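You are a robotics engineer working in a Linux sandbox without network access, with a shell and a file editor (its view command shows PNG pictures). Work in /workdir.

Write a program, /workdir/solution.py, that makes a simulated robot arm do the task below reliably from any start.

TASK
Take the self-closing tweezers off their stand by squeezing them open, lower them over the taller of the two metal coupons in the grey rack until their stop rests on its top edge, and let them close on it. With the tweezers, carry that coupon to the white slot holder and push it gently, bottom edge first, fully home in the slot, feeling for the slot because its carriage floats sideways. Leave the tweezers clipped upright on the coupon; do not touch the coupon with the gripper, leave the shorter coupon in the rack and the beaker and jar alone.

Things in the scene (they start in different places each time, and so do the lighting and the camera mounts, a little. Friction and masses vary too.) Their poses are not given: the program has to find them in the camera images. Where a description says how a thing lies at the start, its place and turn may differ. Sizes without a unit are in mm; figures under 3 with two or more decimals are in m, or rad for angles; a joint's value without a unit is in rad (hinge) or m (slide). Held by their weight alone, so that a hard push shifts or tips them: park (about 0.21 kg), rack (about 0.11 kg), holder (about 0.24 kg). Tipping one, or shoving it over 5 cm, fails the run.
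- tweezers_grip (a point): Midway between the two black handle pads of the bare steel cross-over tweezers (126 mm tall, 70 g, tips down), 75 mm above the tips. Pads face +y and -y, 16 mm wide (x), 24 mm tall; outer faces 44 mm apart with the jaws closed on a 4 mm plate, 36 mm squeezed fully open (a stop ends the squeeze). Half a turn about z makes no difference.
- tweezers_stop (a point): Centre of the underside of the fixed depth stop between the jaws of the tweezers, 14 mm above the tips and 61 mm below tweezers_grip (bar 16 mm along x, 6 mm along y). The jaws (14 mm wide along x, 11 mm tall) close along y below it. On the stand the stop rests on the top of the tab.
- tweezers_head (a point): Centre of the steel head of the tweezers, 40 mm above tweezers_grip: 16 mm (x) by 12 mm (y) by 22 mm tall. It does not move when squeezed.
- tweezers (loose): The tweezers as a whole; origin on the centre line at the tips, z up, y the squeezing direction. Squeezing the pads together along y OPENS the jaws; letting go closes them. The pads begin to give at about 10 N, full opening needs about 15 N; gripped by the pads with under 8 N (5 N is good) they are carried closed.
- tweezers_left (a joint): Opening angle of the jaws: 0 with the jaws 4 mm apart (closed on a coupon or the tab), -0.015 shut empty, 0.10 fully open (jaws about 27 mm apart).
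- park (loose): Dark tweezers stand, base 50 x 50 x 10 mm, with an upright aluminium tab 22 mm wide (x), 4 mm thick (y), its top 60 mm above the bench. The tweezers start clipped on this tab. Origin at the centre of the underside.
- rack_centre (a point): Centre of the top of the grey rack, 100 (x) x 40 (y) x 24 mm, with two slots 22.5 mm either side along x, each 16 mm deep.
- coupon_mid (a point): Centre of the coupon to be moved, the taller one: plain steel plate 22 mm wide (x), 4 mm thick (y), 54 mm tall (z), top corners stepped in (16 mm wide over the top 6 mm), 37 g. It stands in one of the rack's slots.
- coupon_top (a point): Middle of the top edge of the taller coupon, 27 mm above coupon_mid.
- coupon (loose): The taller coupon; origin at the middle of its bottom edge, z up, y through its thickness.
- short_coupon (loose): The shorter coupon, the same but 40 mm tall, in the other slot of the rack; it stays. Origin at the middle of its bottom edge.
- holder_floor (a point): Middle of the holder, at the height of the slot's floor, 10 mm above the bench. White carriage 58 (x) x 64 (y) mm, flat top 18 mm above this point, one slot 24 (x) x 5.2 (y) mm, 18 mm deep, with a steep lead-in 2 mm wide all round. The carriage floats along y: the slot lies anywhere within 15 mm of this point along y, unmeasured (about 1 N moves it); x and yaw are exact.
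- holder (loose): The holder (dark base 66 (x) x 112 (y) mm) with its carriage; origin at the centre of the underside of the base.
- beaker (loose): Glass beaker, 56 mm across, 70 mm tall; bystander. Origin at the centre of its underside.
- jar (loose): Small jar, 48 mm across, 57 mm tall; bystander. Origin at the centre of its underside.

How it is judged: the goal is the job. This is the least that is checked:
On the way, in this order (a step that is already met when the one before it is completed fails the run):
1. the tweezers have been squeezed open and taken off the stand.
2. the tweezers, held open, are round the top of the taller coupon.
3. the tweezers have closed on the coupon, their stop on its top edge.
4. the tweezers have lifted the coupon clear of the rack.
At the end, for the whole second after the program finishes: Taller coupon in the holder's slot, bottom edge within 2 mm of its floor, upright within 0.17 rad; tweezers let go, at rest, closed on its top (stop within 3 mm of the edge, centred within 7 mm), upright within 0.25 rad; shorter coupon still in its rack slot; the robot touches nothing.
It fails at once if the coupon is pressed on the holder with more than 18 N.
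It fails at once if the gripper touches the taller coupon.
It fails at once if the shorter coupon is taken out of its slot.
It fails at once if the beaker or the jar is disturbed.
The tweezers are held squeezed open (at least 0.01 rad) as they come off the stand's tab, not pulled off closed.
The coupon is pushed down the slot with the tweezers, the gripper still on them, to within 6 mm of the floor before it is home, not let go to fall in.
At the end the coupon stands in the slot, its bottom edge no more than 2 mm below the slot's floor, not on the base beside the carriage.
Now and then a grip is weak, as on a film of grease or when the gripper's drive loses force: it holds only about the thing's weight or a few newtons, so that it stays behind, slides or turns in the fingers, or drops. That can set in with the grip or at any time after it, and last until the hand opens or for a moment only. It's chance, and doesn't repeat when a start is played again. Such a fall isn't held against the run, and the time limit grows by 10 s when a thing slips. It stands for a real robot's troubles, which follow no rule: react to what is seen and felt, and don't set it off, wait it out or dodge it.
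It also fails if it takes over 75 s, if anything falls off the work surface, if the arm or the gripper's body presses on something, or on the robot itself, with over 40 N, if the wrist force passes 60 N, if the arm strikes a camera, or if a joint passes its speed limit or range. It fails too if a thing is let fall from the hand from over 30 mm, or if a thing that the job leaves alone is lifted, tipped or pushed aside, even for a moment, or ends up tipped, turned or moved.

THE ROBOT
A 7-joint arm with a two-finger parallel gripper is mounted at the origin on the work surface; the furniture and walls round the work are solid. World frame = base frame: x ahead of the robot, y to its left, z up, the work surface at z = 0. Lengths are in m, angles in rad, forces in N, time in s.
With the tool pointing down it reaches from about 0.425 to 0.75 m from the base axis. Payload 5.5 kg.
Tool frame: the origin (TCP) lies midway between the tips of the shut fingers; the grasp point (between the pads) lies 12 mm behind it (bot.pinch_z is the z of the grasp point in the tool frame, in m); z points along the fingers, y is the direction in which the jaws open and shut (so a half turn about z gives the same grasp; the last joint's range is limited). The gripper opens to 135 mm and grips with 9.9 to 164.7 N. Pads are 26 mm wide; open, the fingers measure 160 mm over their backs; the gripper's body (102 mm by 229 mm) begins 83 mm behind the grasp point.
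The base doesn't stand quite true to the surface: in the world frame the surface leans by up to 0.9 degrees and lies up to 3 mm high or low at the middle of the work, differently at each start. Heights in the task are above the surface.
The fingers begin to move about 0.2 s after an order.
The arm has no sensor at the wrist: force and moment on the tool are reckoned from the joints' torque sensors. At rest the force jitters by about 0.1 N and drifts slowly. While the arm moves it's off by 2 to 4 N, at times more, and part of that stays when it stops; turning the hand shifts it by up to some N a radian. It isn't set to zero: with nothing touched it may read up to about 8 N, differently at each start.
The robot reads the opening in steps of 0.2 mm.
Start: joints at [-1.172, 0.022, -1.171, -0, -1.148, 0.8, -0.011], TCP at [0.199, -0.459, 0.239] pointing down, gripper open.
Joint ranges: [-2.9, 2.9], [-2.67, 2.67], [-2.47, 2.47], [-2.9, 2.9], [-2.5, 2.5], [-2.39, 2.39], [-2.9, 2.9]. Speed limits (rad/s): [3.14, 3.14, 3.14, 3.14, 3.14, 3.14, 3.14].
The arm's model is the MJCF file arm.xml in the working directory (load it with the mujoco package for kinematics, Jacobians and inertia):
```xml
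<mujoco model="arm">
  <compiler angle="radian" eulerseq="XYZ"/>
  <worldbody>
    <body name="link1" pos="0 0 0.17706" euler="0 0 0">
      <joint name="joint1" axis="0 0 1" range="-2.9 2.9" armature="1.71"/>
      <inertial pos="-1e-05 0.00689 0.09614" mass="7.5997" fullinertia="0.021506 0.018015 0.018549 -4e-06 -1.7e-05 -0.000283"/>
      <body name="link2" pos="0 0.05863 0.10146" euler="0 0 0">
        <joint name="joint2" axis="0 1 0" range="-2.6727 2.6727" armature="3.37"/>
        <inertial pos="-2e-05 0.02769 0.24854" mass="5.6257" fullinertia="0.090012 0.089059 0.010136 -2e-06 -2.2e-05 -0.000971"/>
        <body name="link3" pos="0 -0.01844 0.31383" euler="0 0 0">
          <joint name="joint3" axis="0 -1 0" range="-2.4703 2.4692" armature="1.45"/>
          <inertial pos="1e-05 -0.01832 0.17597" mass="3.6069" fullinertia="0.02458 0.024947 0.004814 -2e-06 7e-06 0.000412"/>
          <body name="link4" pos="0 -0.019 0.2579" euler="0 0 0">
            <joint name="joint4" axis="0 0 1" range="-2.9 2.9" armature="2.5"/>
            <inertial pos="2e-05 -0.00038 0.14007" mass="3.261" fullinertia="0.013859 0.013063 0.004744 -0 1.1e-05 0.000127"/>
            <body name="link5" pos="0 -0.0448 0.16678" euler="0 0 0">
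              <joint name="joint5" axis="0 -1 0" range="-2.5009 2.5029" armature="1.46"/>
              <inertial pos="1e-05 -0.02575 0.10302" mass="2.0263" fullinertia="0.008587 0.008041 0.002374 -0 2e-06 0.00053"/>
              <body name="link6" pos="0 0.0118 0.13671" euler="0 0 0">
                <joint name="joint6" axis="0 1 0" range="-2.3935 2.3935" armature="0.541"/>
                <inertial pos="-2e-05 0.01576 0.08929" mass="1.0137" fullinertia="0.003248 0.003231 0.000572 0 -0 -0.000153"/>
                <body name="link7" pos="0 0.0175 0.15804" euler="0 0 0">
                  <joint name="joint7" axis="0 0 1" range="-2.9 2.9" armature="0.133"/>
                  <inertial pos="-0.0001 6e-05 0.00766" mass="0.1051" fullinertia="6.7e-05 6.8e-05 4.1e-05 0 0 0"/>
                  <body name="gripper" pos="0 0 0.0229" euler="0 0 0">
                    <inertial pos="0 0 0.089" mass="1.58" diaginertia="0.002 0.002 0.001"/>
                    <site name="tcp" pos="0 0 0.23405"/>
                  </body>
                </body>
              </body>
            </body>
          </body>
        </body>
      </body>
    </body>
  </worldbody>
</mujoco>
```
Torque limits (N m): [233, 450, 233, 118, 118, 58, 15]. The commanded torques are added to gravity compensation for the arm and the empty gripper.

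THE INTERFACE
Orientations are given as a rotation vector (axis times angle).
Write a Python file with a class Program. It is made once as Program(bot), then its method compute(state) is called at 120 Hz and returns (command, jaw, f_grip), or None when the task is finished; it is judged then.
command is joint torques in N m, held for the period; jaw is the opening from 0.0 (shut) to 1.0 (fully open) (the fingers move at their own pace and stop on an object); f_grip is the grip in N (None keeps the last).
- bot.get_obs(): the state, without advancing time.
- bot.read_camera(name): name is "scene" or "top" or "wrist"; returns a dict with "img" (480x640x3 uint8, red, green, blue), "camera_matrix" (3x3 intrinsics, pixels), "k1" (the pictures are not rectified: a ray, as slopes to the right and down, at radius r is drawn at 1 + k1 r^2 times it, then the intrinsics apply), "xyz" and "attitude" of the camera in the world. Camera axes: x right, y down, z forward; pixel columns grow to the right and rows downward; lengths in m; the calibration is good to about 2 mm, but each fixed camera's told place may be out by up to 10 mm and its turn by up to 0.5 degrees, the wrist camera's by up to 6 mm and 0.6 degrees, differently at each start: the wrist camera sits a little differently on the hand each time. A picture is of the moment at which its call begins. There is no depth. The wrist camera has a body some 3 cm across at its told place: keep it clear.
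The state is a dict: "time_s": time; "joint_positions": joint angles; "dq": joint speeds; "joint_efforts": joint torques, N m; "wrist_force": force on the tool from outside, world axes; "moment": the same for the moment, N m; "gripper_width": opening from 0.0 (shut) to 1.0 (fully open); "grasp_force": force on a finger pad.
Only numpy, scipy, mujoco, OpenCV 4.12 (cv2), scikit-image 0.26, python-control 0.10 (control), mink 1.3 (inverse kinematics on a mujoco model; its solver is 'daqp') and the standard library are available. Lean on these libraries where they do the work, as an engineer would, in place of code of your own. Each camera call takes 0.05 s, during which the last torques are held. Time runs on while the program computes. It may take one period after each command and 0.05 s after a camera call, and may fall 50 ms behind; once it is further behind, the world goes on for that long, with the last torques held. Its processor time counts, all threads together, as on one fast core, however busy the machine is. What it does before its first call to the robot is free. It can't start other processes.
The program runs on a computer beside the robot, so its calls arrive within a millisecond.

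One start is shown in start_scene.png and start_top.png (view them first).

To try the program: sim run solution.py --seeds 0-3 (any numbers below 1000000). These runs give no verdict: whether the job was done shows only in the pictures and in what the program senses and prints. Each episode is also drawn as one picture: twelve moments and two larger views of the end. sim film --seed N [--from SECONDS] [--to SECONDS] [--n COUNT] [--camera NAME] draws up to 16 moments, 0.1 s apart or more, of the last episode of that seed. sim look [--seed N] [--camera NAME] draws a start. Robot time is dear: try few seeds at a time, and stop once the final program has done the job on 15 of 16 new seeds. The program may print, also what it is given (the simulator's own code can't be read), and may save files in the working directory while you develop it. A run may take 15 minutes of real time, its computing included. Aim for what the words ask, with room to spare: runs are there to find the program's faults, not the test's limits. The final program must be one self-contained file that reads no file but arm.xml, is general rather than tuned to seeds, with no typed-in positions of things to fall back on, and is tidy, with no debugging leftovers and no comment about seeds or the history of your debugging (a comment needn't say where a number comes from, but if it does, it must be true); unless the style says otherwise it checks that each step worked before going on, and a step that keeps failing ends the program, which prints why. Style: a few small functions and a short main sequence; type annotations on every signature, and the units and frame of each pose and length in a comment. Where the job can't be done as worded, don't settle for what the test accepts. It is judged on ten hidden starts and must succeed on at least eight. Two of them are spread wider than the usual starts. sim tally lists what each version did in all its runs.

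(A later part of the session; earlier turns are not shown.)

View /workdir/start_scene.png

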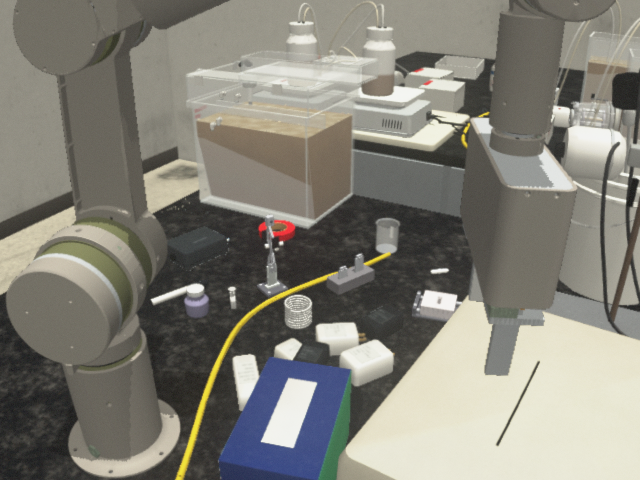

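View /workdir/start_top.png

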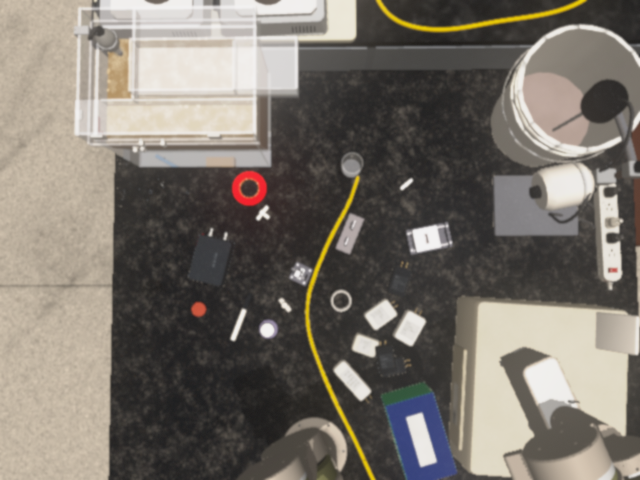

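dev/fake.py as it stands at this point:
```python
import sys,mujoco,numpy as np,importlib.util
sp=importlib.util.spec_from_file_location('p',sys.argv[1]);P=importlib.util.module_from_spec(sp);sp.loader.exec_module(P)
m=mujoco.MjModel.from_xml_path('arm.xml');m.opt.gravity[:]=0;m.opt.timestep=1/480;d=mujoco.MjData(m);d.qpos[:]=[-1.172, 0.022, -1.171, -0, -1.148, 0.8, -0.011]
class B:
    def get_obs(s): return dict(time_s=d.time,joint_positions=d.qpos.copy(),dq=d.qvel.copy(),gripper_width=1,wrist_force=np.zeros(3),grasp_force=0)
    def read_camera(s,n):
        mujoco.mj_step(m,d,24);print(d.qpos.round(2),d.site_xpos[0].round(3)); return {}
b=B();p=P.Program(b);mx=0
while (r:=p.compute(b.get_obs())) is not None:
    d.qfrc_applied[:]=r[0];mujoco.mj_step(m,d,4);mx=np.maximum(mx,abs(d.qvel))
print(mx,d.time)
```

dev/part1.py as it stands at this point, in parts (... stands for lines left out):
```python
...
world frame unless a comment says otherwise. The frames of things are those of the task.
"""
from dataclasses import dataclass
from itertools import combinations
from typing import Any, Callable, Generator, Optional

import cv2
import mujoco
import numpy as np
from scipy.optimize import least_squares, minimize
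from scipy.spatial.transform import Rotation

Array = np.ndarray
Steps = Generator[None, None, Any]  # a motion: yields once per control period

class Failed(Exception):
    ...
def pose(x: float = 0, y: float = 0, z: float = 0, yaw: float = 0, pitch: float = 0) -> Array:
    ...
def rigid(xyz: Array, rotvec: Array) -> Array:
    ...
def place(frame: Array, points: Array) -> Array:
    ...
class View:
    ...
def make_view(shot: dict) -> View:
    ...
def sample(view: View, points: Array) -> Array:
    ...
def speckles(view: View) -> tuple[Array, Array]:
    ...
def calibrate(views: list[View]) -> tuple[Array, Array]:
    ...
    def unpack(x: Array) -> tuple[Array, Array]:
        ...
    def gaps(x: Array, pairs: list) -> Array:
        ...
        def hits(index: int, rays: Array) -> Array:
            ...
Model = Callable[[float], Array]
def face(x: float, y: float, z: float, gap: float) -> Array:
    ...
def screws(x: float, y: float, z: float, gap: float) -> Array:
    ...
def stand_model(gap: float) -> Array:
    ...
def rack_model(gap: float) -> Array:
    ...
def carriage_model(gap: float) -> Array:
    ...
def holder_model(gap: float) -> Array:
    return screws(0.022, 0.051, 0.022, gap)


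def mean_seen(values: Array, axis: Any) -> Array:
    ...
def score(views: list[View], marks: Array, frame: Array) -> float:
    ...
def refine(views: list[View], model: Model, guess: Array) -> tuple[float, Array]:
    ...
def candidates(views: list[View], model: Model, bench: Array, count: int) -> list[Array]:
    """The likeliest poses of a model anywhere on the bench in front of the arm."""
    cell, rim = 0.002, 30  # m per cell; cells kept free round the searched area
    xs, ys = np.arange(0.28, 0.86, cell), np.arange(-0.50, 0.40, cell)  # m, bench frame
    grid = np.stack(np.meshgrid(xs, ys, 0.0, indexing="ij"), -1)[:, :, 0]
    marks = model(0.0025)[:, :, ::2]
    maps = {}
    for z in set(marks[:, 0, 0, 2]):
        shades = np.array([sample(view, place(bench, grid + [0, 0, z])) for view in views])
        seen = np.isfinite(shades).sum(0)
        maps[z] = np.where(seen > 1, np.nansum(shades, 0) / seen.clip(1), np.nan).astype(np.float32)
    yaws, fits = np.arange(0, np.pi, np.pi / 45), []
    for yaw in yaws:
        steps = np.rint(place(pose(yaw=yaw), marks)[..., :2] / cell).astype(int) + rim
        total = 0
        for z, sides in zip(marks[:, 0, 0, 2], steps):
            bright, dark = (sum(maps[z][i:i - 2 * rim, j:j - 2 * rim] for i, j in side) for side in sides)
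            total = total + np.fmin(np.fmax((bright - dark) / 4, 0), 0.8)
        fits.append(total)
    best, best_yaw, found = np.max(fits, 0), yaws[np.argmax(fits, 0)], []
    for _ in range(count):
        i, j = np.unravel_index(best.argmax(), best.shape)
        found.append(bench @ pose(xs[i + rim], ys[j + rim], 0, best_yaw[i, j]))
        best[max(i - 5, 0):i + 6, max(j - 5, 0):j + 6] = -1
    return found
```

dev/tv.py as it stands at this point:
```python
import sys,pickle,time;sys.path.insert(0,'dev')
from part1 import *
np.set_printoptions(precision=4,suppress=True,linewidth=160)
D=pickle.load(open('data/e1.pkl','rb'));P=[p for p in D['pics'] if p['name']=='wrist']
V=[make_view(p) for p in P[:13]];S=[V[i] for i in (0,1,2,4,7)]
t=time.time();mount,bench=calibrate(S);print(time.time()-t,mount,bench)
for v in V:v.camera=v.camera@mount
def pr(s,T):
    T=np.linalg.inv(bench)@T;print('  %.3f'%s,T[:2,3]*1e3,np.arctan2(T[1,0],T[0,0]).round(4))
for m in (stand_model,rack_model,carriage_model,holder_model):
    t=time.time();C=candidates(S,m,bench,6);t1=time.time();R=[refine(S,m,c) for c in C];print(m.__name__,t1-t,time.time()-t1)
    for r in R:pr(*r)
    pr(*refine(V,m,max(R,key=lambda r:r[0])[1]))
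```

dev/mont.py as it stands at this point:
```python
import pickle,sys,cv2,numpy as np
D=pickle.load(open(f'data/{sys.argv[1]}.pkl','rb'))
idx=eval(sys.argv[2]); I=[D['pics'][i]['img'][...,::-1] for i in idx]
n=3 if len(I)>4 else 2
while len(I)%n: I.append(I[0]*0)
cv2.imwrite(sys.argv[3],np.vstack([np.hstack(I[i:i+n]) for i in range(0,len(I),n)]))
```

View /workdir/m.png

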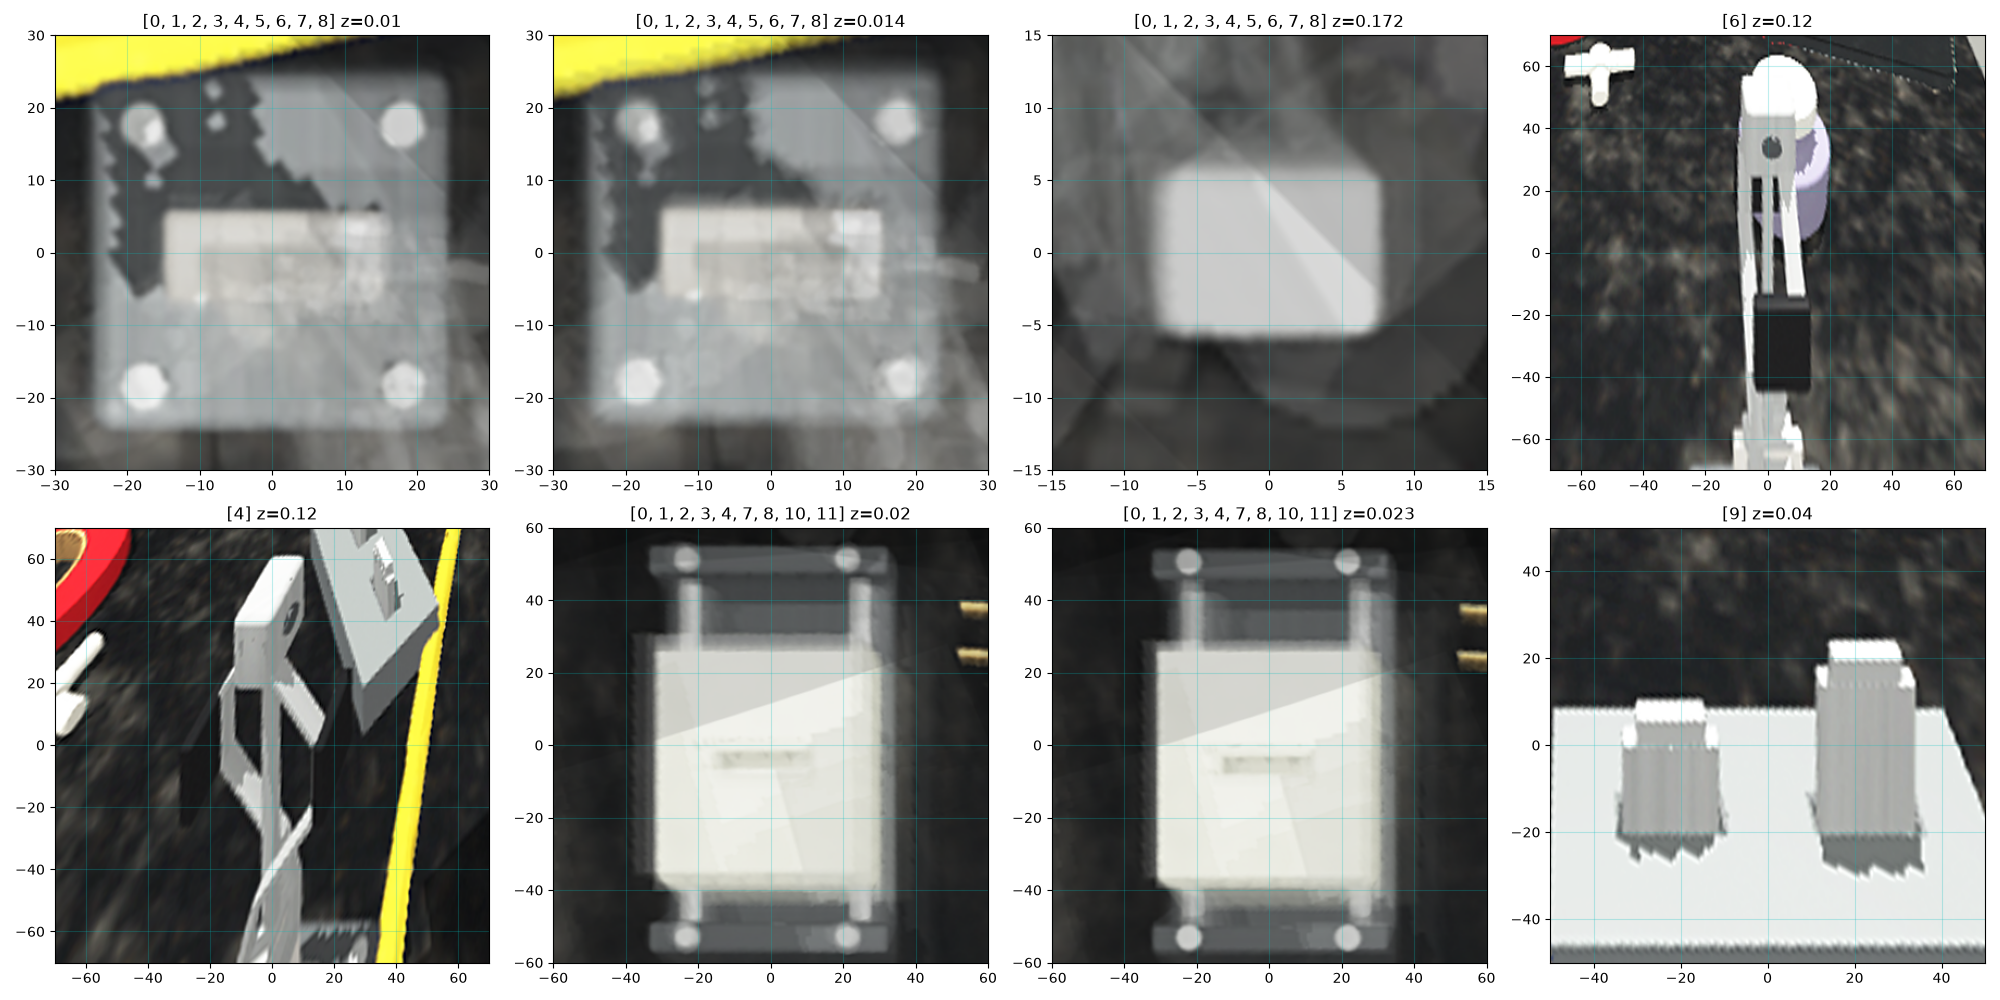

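```bash
cd /workdir; python - <<'E'
s=open('dev/part1.py').read()
s=s.replace("import mujoco\n","import mink\nimport mujoco\n")
s=s.replace("cell, rim = 0.002, 30","cell, rim = 0.002, 33")
s=s.replace('''    return screws(0.022, 0.051, 0.022, gap)
''','''    """The holder's screws, and the part of the carriage's sides that is there wherever it floats."""
    return np.vstack([screws(0.022, 0.052, 0.0225, gap), face(0.058, 0.034, 0.028, gap)[:2]])


def coupons_model(gap: float) -> Array:
    """The top edges of the two coupons in the rack's frame, the taller one at +x."""
    return np.vstack([face(0.016, 0.004, 0.062, gap) + [0.0225, 0, 0],
                      face(0.016, 0.004, 0.048, gap) - [0.0225, 0, 0]])
''')
s+='''

def search(views: list[View], model: Model, bench: Array, name: str) -> Array:
    """The pose of the thing that the model describes."""
    fit, frame = max((refine(views, model, guess) for guess in candidates(views, model, bench, 4)),
                     key=lambda result: result[0])
    if fit < 0.15:
        raise Failed(f"cannot find the {name}")
    return facing_out(frame)


def facing_out(frame: Array) -> Array:
    """The frame or its half turn, whichever has x pointing away from the arm's base."""
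    return frame if frame[:2, 0] @ frame[:2, 3] > 0 else frame @ pose(yaw=np.pi)


# ---------------------------------------------------------------- arm

PERIOD = 1 / 120
STROKE = 0.135  # m, the gripper's full opening
DOWN = np.diag([-1.0, 1.0, -1.0, 1.0])  # tool pointing down, in a frame with z up; camera at -x
DRY_FRICTION = np.array([11.2, 31.0, 15.5, 7.9, 5.4, 4.6, 0.9])  # N m
VISCOUS_FRICTION = np.array([5.5, 13.0, 6.0, 6.5, 3.9, 2.0, 0.5])  # N m s/rad


class Arm:
    """Stiff tracking of `goal`, the pose of the grasp point with z up and x away from the camera."""

    def __init__(self, model: mujoco.MjModel, pinch_z: float, state: dict) -> None:
        self.model, self.data, self.state = model, mujoco.MjData(model), state
        self.to_tool = DOWN @ pose(z=-pinch_z)
        self.plan = mink.Configuration(model, state["joint_positions"])
        self.task = mink.FrameTask("tcp", "site", position_cost=1.0, orientation_cost=1.0)
        self.limits = [mink.ConfigurationLimit(model)]
        self.goal = (self.plan.get_transform_frame_to_world("tcp", "site").as_matrix()
                     @ np.linalg.inv(self.to_tool))
        self.speed, self.integral = np.zeros(7), np.zeros(7)
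        self.opening, self.grip = STROKE, 20.0  # m, N
        self.parked = False  # no torque: the joints' friction holds the arm while the program thinks

    def torque(self) -> Array:
        """Computed torque (N m) with friction feed-forward."""
        if self.parked:
            self.integral[:] = 0
            return np.zeros(7)
        self.task.set_target(mink.SE3.from_matrix(self.goal @ self.to_tool))
        speed = mink.solve_ik(self.plan, [self.task], PERIOD, "daqp", 1e-6, limits=self.limits)
        error = self.plan.q - self.state["joint_positions"]
        self.plan.integrate_inplace(speed, PERIOD)
        self.integral = np.clip(self.integral + 6 * PERIOD * error, -0.002, 0.002)
        accel = ((speed - self.speed) / PERIOD + 2500 * (error + self.integral)
                 + 75 * (self.speed - self.state["dq"]))
        self.speed = speed
        self.data.qpos, self.data.qvel = self.state["joint_positions"], self.state["dq"]
        self.data.qacc = accel
        mujoco.mj_inverse(self.model, self.data)
        return (self.data.qfrc_inverse + VISCOUS_FRICTION * speed
                + DRY_FRICTION * np.tanh((speed + 3 * error) / 0.002))

    @property
    def width(self) -> float:
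        """Opening of the fingers, m."""
        return self.state["gripper_width"] * STROKE

    def wait(self, seconds: float) -> Steps:
        for _ in range(round(seconds / PERIOD)):
            yield

    def move(self, target: Array, speed: float = 0.3) -> Steps:
        """Go smoothly in a straight line to a pose, at a mean speed (m/s) or slower."""
        start = self.goal
        shift = target[:3, 3] - start[:3, 3]
        turn = Rotation.from_matrix(start[:3, :3].T @ target[:3, :3]).as_rotvec()
        length, angle = np.linalg.norm(shift), np.linalg.norm(turn)
        seconds = max(length / speed, angle / 1.0, 2.0 * np.sqrt(length), 0.8 * np.sqrt(angle), 0.2)
        for u in np.linspace(0, 1, round(seconds / PERIOD)):
            done = u ** 3 * (10 - 15 * u + 6 * u ** 2)
            self.goal = pose(*done * shift) @ start @ rigid(np.zeros(3), done * turn)
            yield

    def force(self) -> Array:
        """Force on the tool (N) in the goal's frame, with the sensors' unknown offset."""
        return self.state["wrist_force"] @ self.goal[:3, :3]

    def feel_down(self, depth: float, limit: float, speed: float = 0.008) -> Steps:
        """Sink by up to `depth` (m) at `speed` (m/s); True if stopped by a rise of `limit` (N)."""
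        pushes = []
        for step in range(round(depth / speed / PERIOD)):
            self.goal = self.goal @ pose(z=-speed * PERIOD * min(1.0, (step + 1) / 10))
            yield
            pushes.append(self.force()[2])
            if pushes[-1] - np.median(pushes[-120:]) > limit:
                return True
        return False

    def fingers(self, opening: float, grip: float) -> Steps:
        """Order an opening (m) and a grip (N) and wait until the fingers have stopped."""
        self.opening, self.grip = opening, grip
        widths = []
        while len(widths) < 48 or (np.ptp(widths[-18:]) > 0.0003 and len(widths) < 300):
            widths.append(self.width)
            yield

    def park(self) -> Steps:
        """Come to rest and take the torques off, so that a long computation is safe."""
        yield from self.wait(0.1)
        self.parked = True
        yield from self.wait(0.03)
'''
open('dev/part1.py','w').write(s)
E
cat > dev/e2_body.py <<'E'

SURVEY = [pose(0.56, -0.20, 0.35, -0.7), pose(0.63, -0.08, 0.35, 0.0), pose(0.50, -0.05, 0.31, 0.1, -0.33),
          pose(0.56, 0.02, 0.35, 0.9), pose(0.55, 0.06, 0.33, 0.1)]
import pickle,time
np.set_printoptions(precision=4,suppress=True,linewidth=160)
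class Program:
    def __init__(self, bot):
        self.bot=bot; self.model=mujoco.MjModel.from_xml_path("arm.xml"); self.model.opt.gravity[:]=0
        self.arm=None; self.views=[]; self.mount=np.eye(4); self.log=[]; self.pics=[]; self.tag=''
    def compute(self,state):
        if self.arm is None:
            self.arm=Arm(self.model,self.bot.pinch_z,state); self.steps=self.main()
        a=self.arm; a.state=state
        try: next(self.steps)
        except (StopIteration,Failed) as e:
            print(repr(e)); pickle.dump(dict(log=self.log,pics=self.pics),open('/workdir/data/e2.pkl','wb')); return None
        tau=a.torque()
        self.log.append(dict(state,tau=tau,goal=a.goal,p=a.data.site_xpos[0].copy(),pd=(a.goal@a.to_tool)[:3,3],jaw=a.opening,f=a.grip,tag=self.tag))
        return tau,a.opening/STROKE,a.grip
    def look(self,target=None):
        if target is not None: yield from self.arm.move(target)
        yield from self.arm.park()
        shot=self.bot.read_camera('wrist'); self.pics.append(dict(shot,name='wrist',tag=self.tag))
        v=make_view(shot); v.camera=v.camera@self.mount; self.views.append(v)
        yield
        self.arm.parked=False
    def main(self):
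        a=self.arm
        yield from a.move(pose(0.02,0.02,0.07)@a.goal)
        for t in SURVEY: yield from self.look(t)
        yield from a.park()
        self.mount,bench=calibrate(self.views)
        for v in self.views: v.camera=v.camera@self.mount
        stand=search(self.views,stand_model,bench,'stand');rack=search(self.views,rack_model,bench,'rack');holder=search(self.views,holder_model,bench,'holder')
        sc=[score(self.views,coupons_model(0.001),rack@pose(yaw=y)) for y in (0,np.pi)]
        ys=np.arange(-.017,.017,.0003); y=ys[np.argmax([score(self.views,carriage_model(.001),holder@pose(y=y)) for y in ys])]
        print(self.mount,bench,stand,rack,holder,sc,y,sep='\n')
        slot=holder@pose(y=y); top=rack@pose(0.0225*(1 if sc[0]>sc[1] else -1),0,0.062)
        yield
        a.parked=False
        self.tag='above'; yield from self.look(stand@pose(z=0.21))
        a.opening=0.07
        yield from a.move(stand@pose(z=0.121)); yield from self.look()
        for o,f in [(0.046,10),(0.0445,10),(0.044,10),(0.0435,10),(0.043,10),(0.042,10),(0.0,9.9),(0.0,12),(0,15),(0,25)]:
            self.tag=f'g {o} {f}'; yield from a.fingers(o,f); yield from a.wait(0.2); print(self.tag,a.width,a.state['grasp_force'],a.force())
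        yield from self.look()
        self.tag='lift'; yield from a.move(stand@pose(z=0.18),0.1); yield from self.look()
        self.tag='carry'; yield from a.move(top@pose(z=0.061+0.05)); yield from self.look()
        self.tag='down'; yield from a.move(top@pose(z=0.061+0.006),0.1)
        self.tag='feel'; print((yield from a.feel_down(0.009,5)), (np.linalg.inv(top)@a.goal)[:3,3]); yield from self.look()
        for o,f in [(0.040,25),(0.043,10),(0.044,10),(0.06,10)]:
            self.tag=f'r {o} {f}'; yield from a.fingers(o,f); yield from a.wait(0.2); print(self.tag,a.width,a.state['grasp_force'],a.force())
        yield from self.look()
        self.tag='tohead'; yield from a.move(top@pose(z=0.103)); yield from self.look()
        self.tag='head'; yield from a.fingers(0,30); print(self.tag,a.width,a.state['grasp_force'],a.force()); yield from self.look()
        self.tag='lift2'; yield from a.move(top@pose(z=0.103+0.07),0.1); yield from self.look()
        self.tag='carry2'; yield from a.move(slot@pose(z=0.078+0.054+0.103),0.2); yield from self.look()
        self.tag='down2'; yield from a.move(slot@pose(z=0.033+0.054+0.103),0.1); yield from self.look()
        self.tag='feel2'; print((yield from a.feel_down(0.026,6)), (np.linalg.inv(slot)@a.goal)[:3,3]); yield from self.look()
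        self.tag='rel'; yield from a.fingers(0.06,10); yield from self.look()
        yield from a.move(a.goal@pose(z=0.06)); yield from self.look()
E
cat dev/part1.py dev/e2_body.py > dev/e2.py
cat > dev/fake.py <<'E'
import sys,mujoco,numpy as np,importlib.util,pickle,time
sp=importlib.util.spec_from_file_location('p',sys.argv[1]);P=importlib.util.module_from_spec(sp);sys.modules['p']=P;sp.loader.exec_module(P)
m=mujoco.MjModel.from_xml_path('arm.xml');m.opt.gravity[:]=0;m.opt.timestep=1/480;d=mujoco.MjData(m);d.qpos[:]=[-1.172, 0.022, -1.171, -0, -1.148, 0.8, -0.011]
m.dof_frictionloss[:]=P.DRY_FRICTION*float(sys.argv[2]);m.dof_damping[:]=P.VISCOUS_FRICTION;m.dof_solimp[:,:2]=.9999;m.dof_solref[:,0]=.005
pics=[p for p in pickle.load(open('data/e1.pkl','rb'))['pics'] if p['name']=='wrist'];pics=[pics[i] for i in (0,1,2,4,7)]
class B:
    pinch_z=-.0115;n=0
    def get_obs(s): return dict(time_s=d.time,joint_positions=d.qpos.copy(),dq=d.qvel.copy(),gripper_width=1,wrist_force=np.zeros(3),grasp_force=0)
    def read_camera(s,n):
        mujoco.mj_step(m,d,24);print(round(d.time,2),d.qpos.round(2),d.site_xpos[0].round(3)); s.n+=1; return pics[(s.n-1)%5]
b=B();p=P.Program(b);mx=0;T=[]
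while True:
    t=time.time();r=p.compute(b.get_obs());T.append(time.time()-t)
    if r is None:break
    d.qfrc_applied[:]=r[0];mujoco.mj_step(m,d,4);mx=np.maximum(mx,abs(d.qvel))
print(mx,d.time,np.median(T),np.sort(T)[-5:])
E
python dev/fake.py dev/e2.py 1.0
```

```text
2.13 [-0.35  0.37 -0.63 -0.   -0.96  1.19  0.35] [ 0.56  -0.2    0.338]
3.06 [-0.14  0.5  -0.48 -0.   -0.86  1.3  -0.14] [ 0.63  -0.08   0.339]
4.0 [-0.22 -0.33 -1.4   0.1  -1.2   0.56 -0.28] [ 0.504 -0.05   0.299]
5.05 [ 0.03  0.26 -0.73  0.   -1.03  1.12 -0.87] [0.56  0.02  0.338]
6.04 [ 0.1   0.22 -0.81  0.   -1.06  1.05 -0.  ] [0.55  0.06  0.319]
[[ 1.     -0.0053  0.0073 -0.003 ]
 [ 0.0053  1.     -0.0013 -0.0027]
 [-0.0073  0.0014  1.      0.0011]
 [ 0.      0.      0.      1.    ]]
[[ 1.      0.      0.0008  0.    ]
 [ 0.      1.     -0.0083  0.    ]
 [-0.0008  0.0083  1.      0.0033]
 [ 0.      0.      0.      1.    ]]
[[ 0.8458  0.5335  0.0008  0.4684]
 [-0.5335  0.8458 -0.0083  0.0262]
 [-0.0051  0.0066  1.      0.0031]
 [ 0.      0.      0.      1.    ]]
[[ 0.9681 -0.2507  0.0008  0.5855]
 [ 0.2507  0.968  -0.0083 -0.0101]
 [ 0.0013  0.0083  1.      0.0027]
 [ 0.      0.      0.      1.    ]]
[[ 0.9655  0.2603  0.0008  0.5508]
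 [-0.2603  0.9655 -0.0083 -0.2234]
 [-0.0029  0.0078  1.      0.001 ]
 [ 0.      0.      0.      1.    ]]
[0.2793552702228224, 0.10162167447425277]
0.005200000000000121
7.14 [ 0.03 -0.07 -1.33  0.01 -1.19  0.69  0.6 ] [0.469 0.025 0.202]
7.93 [ 0.03 -0.07 -1.52  0.01 -1.15  0.54  0.6 ] [0.468 0.025 0.113]
g 0.046 10 0.135 0 [0. 0. 0.]
g 0.0445 10 0.135 0 [0. 0. 0.]
g 0.044 10 0.135 0 [0. 0. 0.]
g 0.0435 10 0.135 0 [0. 0. 0.]
g 0.043 10 0.135 0 [0. 0. 0.]
g 0.042 10 0.135 0 [0. 0. 0.]
g 0.0 9.9 0.135 0 [0. 0. 0.]
g 0.0 12 0.135 0 [0. 0. 0.]
g 0 15 0.135 0 [0. 0. 0.]
g 0 25 0.135 0 [0. 0. 0.]
14.12 [ 0.03 -0.07 -1.52  0.01 -1.15  0.54  0.6 ] [0.468 0.025 0.113]
14.91 [ 0.03 -0.08 -1.4   0.01 -1.18  0.64  0.6 ] [0.469 0.025 0.172]
15.92 [-0.03  0.31 -1.03  0.01 -0.99  0.81 -0.28] [ 0.607 -0.006  0.164]
False [-0.      0.      0.0583]
17.68 [-0.03  0.31 -1.13  0.01 -0.98  0.72 -0.28] [ 0.607 -0.005  0.112]
r 0.04 25 0.135 0 [0. 0. 0.]
r 0.043 10 0.135 0 [0. 0. 0.]
r 0.044 10 0.135 0 [0. 0. 0.]
r 0.06 10 0.135 0 [0. 0. 0.]
20.27 [-0.03  0.31 -1.13  0.01 -0.98  0.72 -0.28] [ 0.607 -0.005  0.112]
20.88 [-0.03  0.31 -1.05  0.01 -0.99  0.79 -0.28] [ 0.607 -0.006  0.156]
head 0.135 0 [0. 0. 0.]
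21.48 [-0.03  0.31 -1.05  0.01 -0.99  0.79 -0.28] [ 0.607 -0.006  0.156]
22.37 [-0.03  0.32 -0.89  0.01 -0.99  0.93 -0.28] [ 0.607 -0.006  0.226]
23.67 [-0.4   0.29 -0.93  0.01 -1.01  0.91 -0.13] [ 0.552 -0.22   0.225]
24.31 [-0.4   0.28 -1.04  0.01 -1.01  0.82 -0.13] [ 0.552 -0.22   0.179]
False [-0.     -0.      0.1643]
27.75 [-0.39  0.27 -1.09  0.01 -1.01  0.77 -0.13] [ 0.552 -0.22   0.154]
28.34 [-0.39  0.27 -1.09  0.01 -1.01  0.77 -0.13] [ 0.552 -0.22   0.154]
29.03 [-0.4   0.29 -0.96  0.01 -1.01  0.89 -0.13] [ 0.552 -0.22   0.214]
StopIteration()
[1.099  2.0492 2.316  0.2688 0.8818 1.9113 2.0705] 29.033333333342956 0.0006895065307617188 [0.007  0.0079 0.0111 0.2209 4.8779]
```

```bash
cd /workdir; sed -i 's/speed: float = 0.3)/speed: float = 0.22)/; s/2.0 \* np.sqrt(length)/2.3 * np.sqrt(length)/' dev/part1.py; cat dev/part1.py dev/e2_body.py > dev/e2.py; sim run dev/e2.py --seeds 1;  python dev/mont.py e2 "range(0,6)" m.png;python dev/mont.py e2 "range(6,18)" m2.png
```

View /workdir/m2.png

View /workdir/m.png

```text
seed 1: ran (29.64 s, 1.27 s of it while the program computed)
  peaks (forces smoothed over 0.04 s; joint_speed as a share of its limit): {'wrist_N': 39.18, 'joint_speed': 0.74}
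  printed:
    [[ 1.     -0.0036  0.0012  0.0039]
     [ 0.0036  1.     -0.0017 -0.0017]
     [-0.0012  0.0017  1.      0.0004]
     [ 0.      0.      0.      1.    ]]
    [[ 0.9999 -0.      0.0128  0.    ]
     [-0.      1.      0.0004  0.    ]
     [-0.0128 -0.0004  0.9999  0.0068]
     [ 0.      0.      0.      1.    ]]
    [[ 0.8632 -0.5047  0.0128  0.5514]
     [ 0.5047  0.8633  0.0004  0.08  ]
     [-0.0113  0.0061  0.9999 -0.0003]
     [ 0.      0.      0.      1.    ]]
    [[ 0.9782 -0.2074  0.0128  0.5988]
     [ 0.2074  0.9783  0.0004 -0.1108]
     [-0.0126  0.0022  0.9999 -0.0008]
     [ 0.      0.      0.      1.    ]]
    [[ 0.9879  0.1543  0.0128  0.5373]
     [-0.1543  0.988   0.0004 -0.2705]
     [-0.0126 -0.0024  0.9999  0.    ]
     [ 0.      0.      0.      1.    ]]
    [-0.011290448065395347, 0.19538665290924412]
    -0.0007999999999999119
    g 0.046 10 0.04598050458715596 0.0 [-16.2694  21.8      6.5612]
    g 0.0445 10 0.04449726250369932 1.8300532456487417 [ 22.1368 -17.0011 -10.5934]
    g 0.044 10 0.04416765315182007 8.43358263373375 [ 21.3447 -15.5851 -10.3968]
    g 0.0435 10 0.04383804379994081 9.829248636960983 [ 19.8482 -15.7704 -10.855 ]
    g 0.043 10 0.04383804379994081 9.535591453313828 [ 21.4549 -17.5348  -7.8444]
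    g 0.042 10 0.04383804379994081 10.096499472856522 [-14.9088  21.0397   8.8241]
    g 0.0 9.9 0.044002848475880436 9.836964458227158 [ 21.8256 -15.6358  -8.4846]
    g 0.0 12 0.04268441106836343 12.108763802968099 [ 22.5281 -15.9097 -14.1208]
    g 0 15 0.04004753625332939 15.118013783103379 [ 20.3055 -16.4183 -12.7124]
    g 0 25 0.03642183338265759 25.044648900657194 [ 20.3242 -15.5136 -11.1825]
    True [0.    0.    0.067]
    r 0.04 25 0.04037714560520865 14.709847556041495 [ 18.2782 -16.0466 -10.4805]
    r 0.043 10 0.04383804379994081 10.15706554055214 [ 17.5715 -16.714   -9.3812]
    r 0.044 10 0.04416765315182007 8.560801595449448 [ 18.6871 -16.561  -10.087 ]
    r 0.06 10 0.05998890204202427 0.0 [-12.2985  19.4824   4.7894]
    head 0.015326834862385322 25.32256821243209 [ 18.0656 -13.8723 -10.0458]
    True [ 0.     -0.      0.1897]
    StopIteration()
seed 1 drawn, picture: /workdir/pics/film_3_1.png
1 run
```

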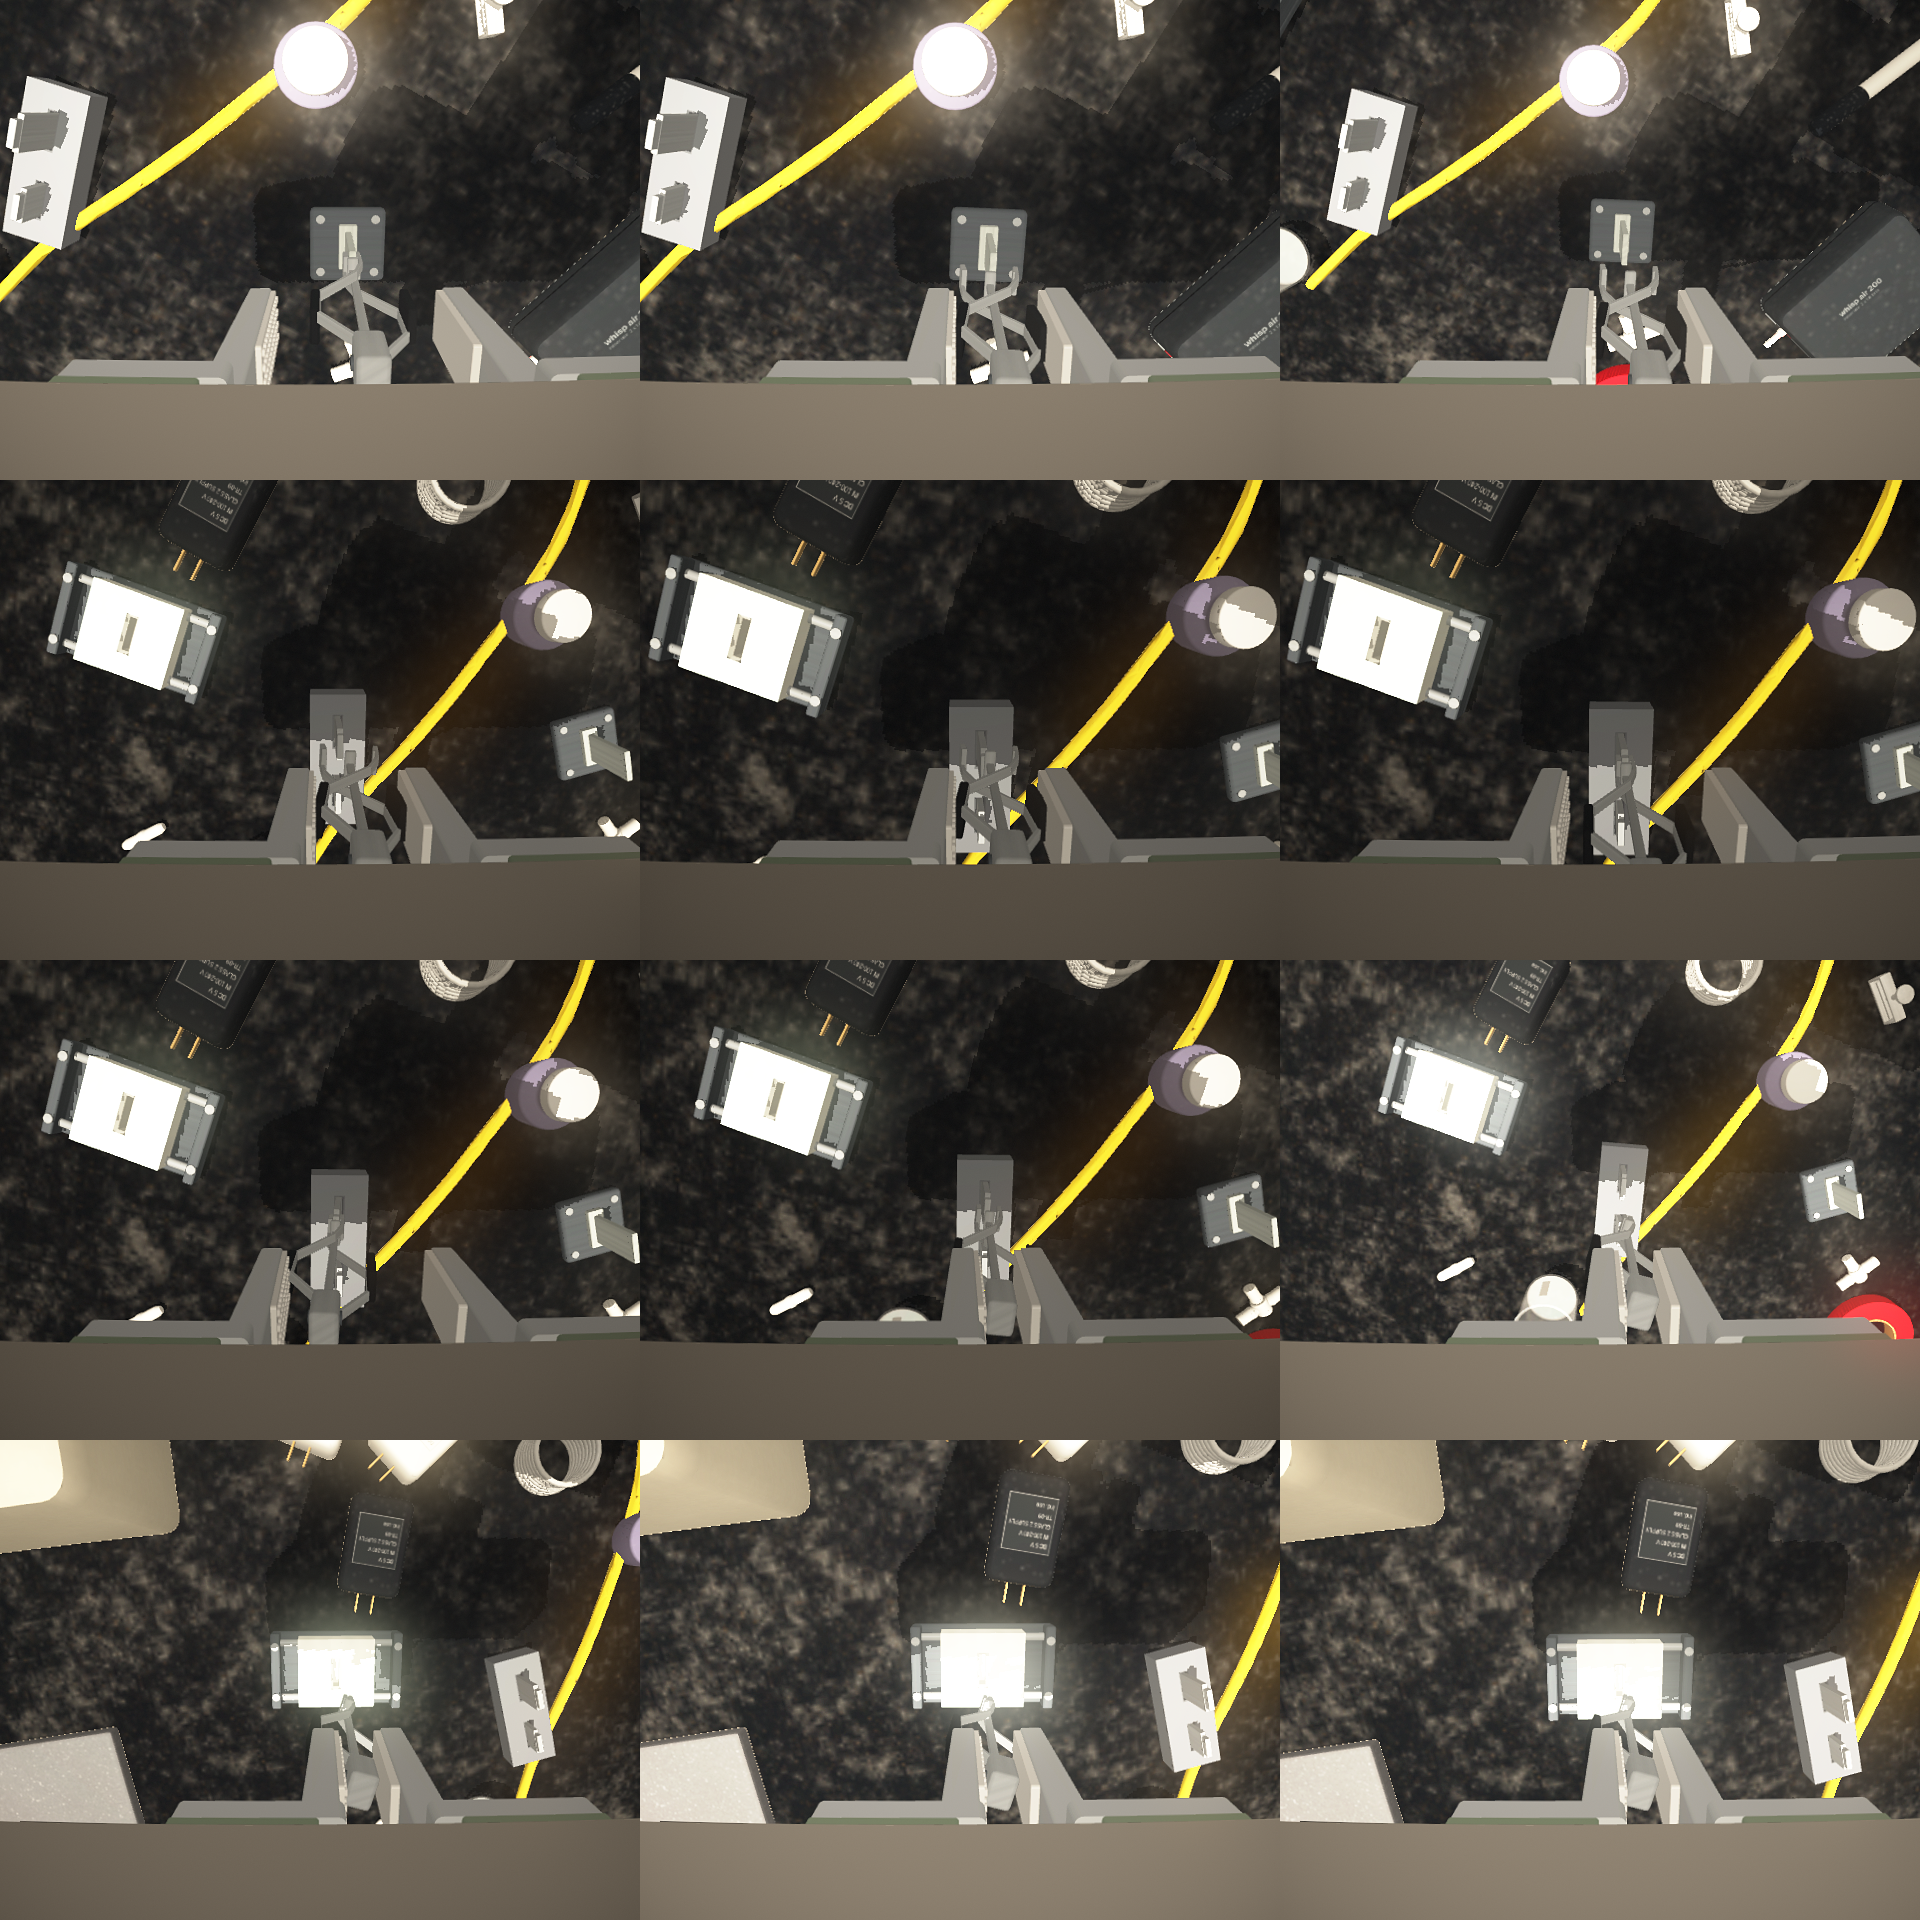

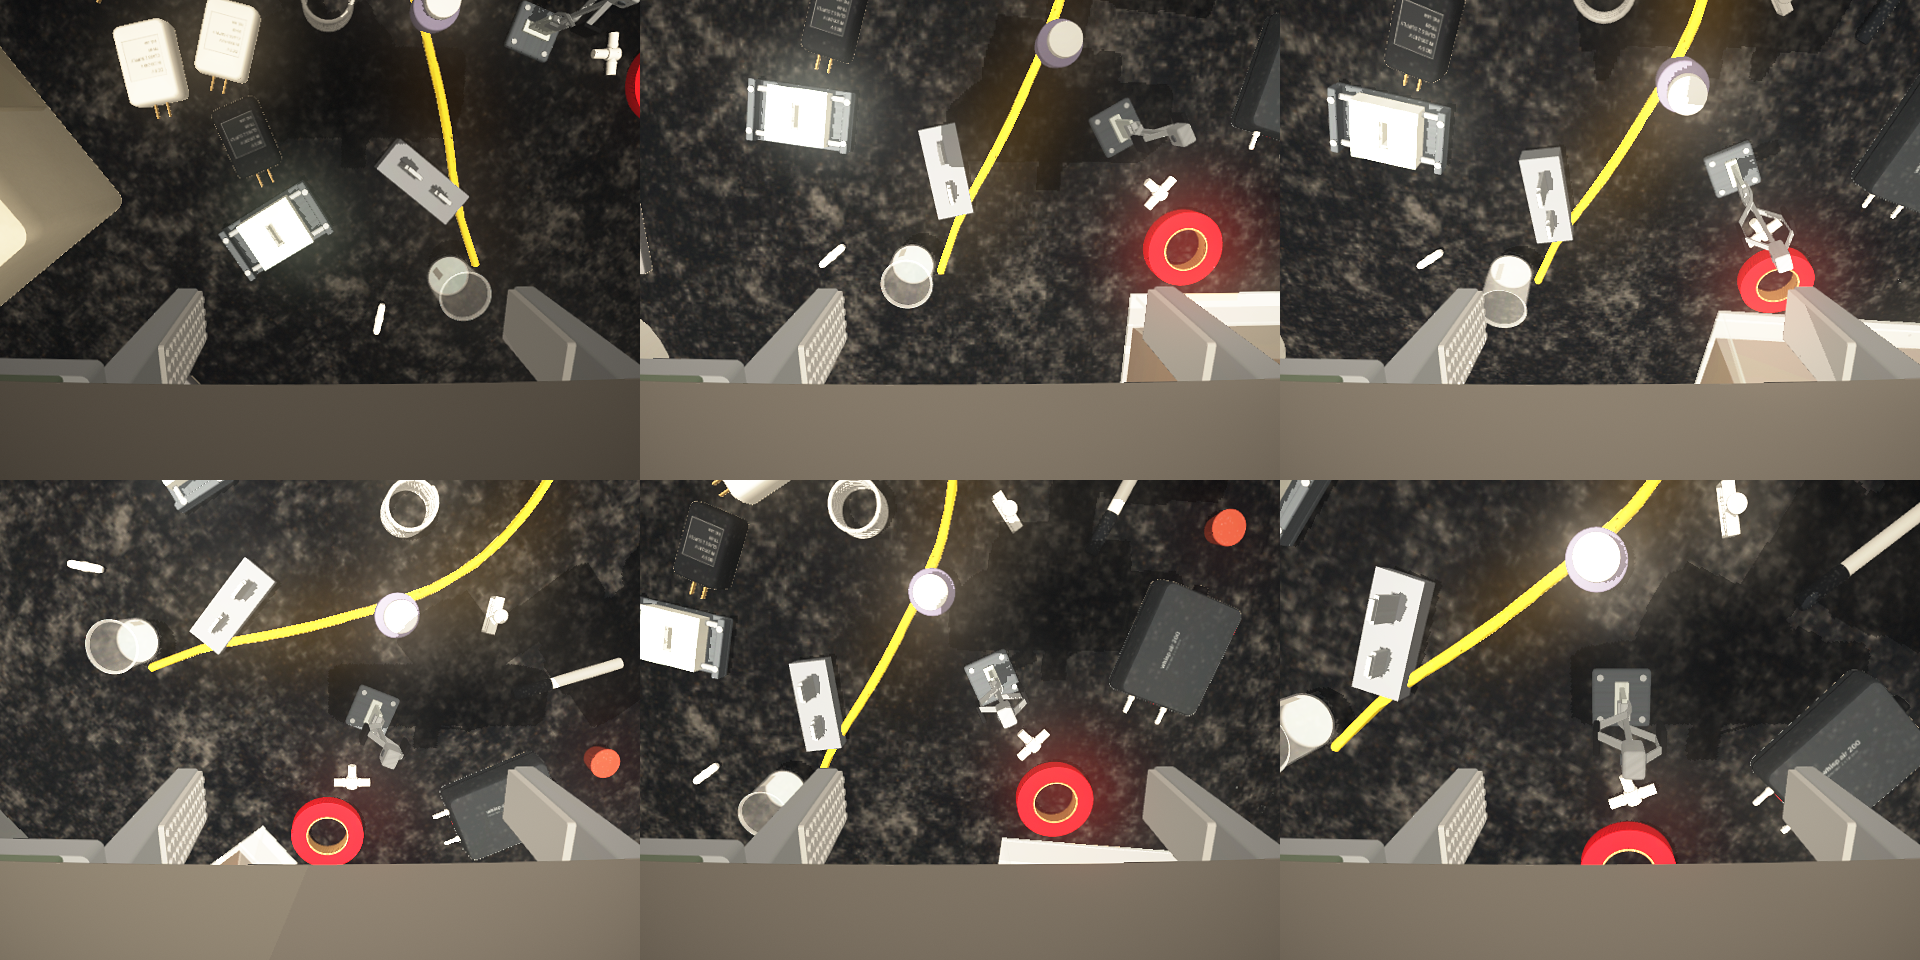

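```bash
cd /workdir; cat > dev/pl.py <<'E'
import pickle,numpy as np,sys
import matplotlib; matplotlib.use('Agg'); import matplotlib.pyplot as plt
L=pickle.load(open(f'data/{sys.argv[1]}.pkl','rb'))['log'];a,b=float(sys.argv[2]),float(sys.argv[3])
L=[l for l in L if a<=l['time_s']<=b];g=lambda k:np.array([l[k] for l in L]);t=g('time_s')
fig,ax=plt.subplots(6,1,figsize=(18,14),sharex=True)
ax[0].plot(t,g('dq'));ax[1].plot(t,g('tau'));ax[2].plot(t,(g('p')-g('pd'))*1e3);ax[3].plot(t,np.einsum('ni,nij->nj',g('wrist_force'),g('goal')[:,:3,:3]));ax[4].plot(t,g('gripper_width')*135);ax[4].plot(t,g('grasp_force'));ax[4].set_ylim(0,60);ax[5].plot(t,g('p')[:,2])
ax[0].legend(list('1234567'))
for x,n in zip(ax,['dq','tau','err mm','F','width/force','z']):x.grid();x.set_ylabel(n)
plt.tight_layout();plt.savefig('m.png',dpi=90)
E
python dev/pl.py e2 8.2 10.2
```

View /workdir/m.png

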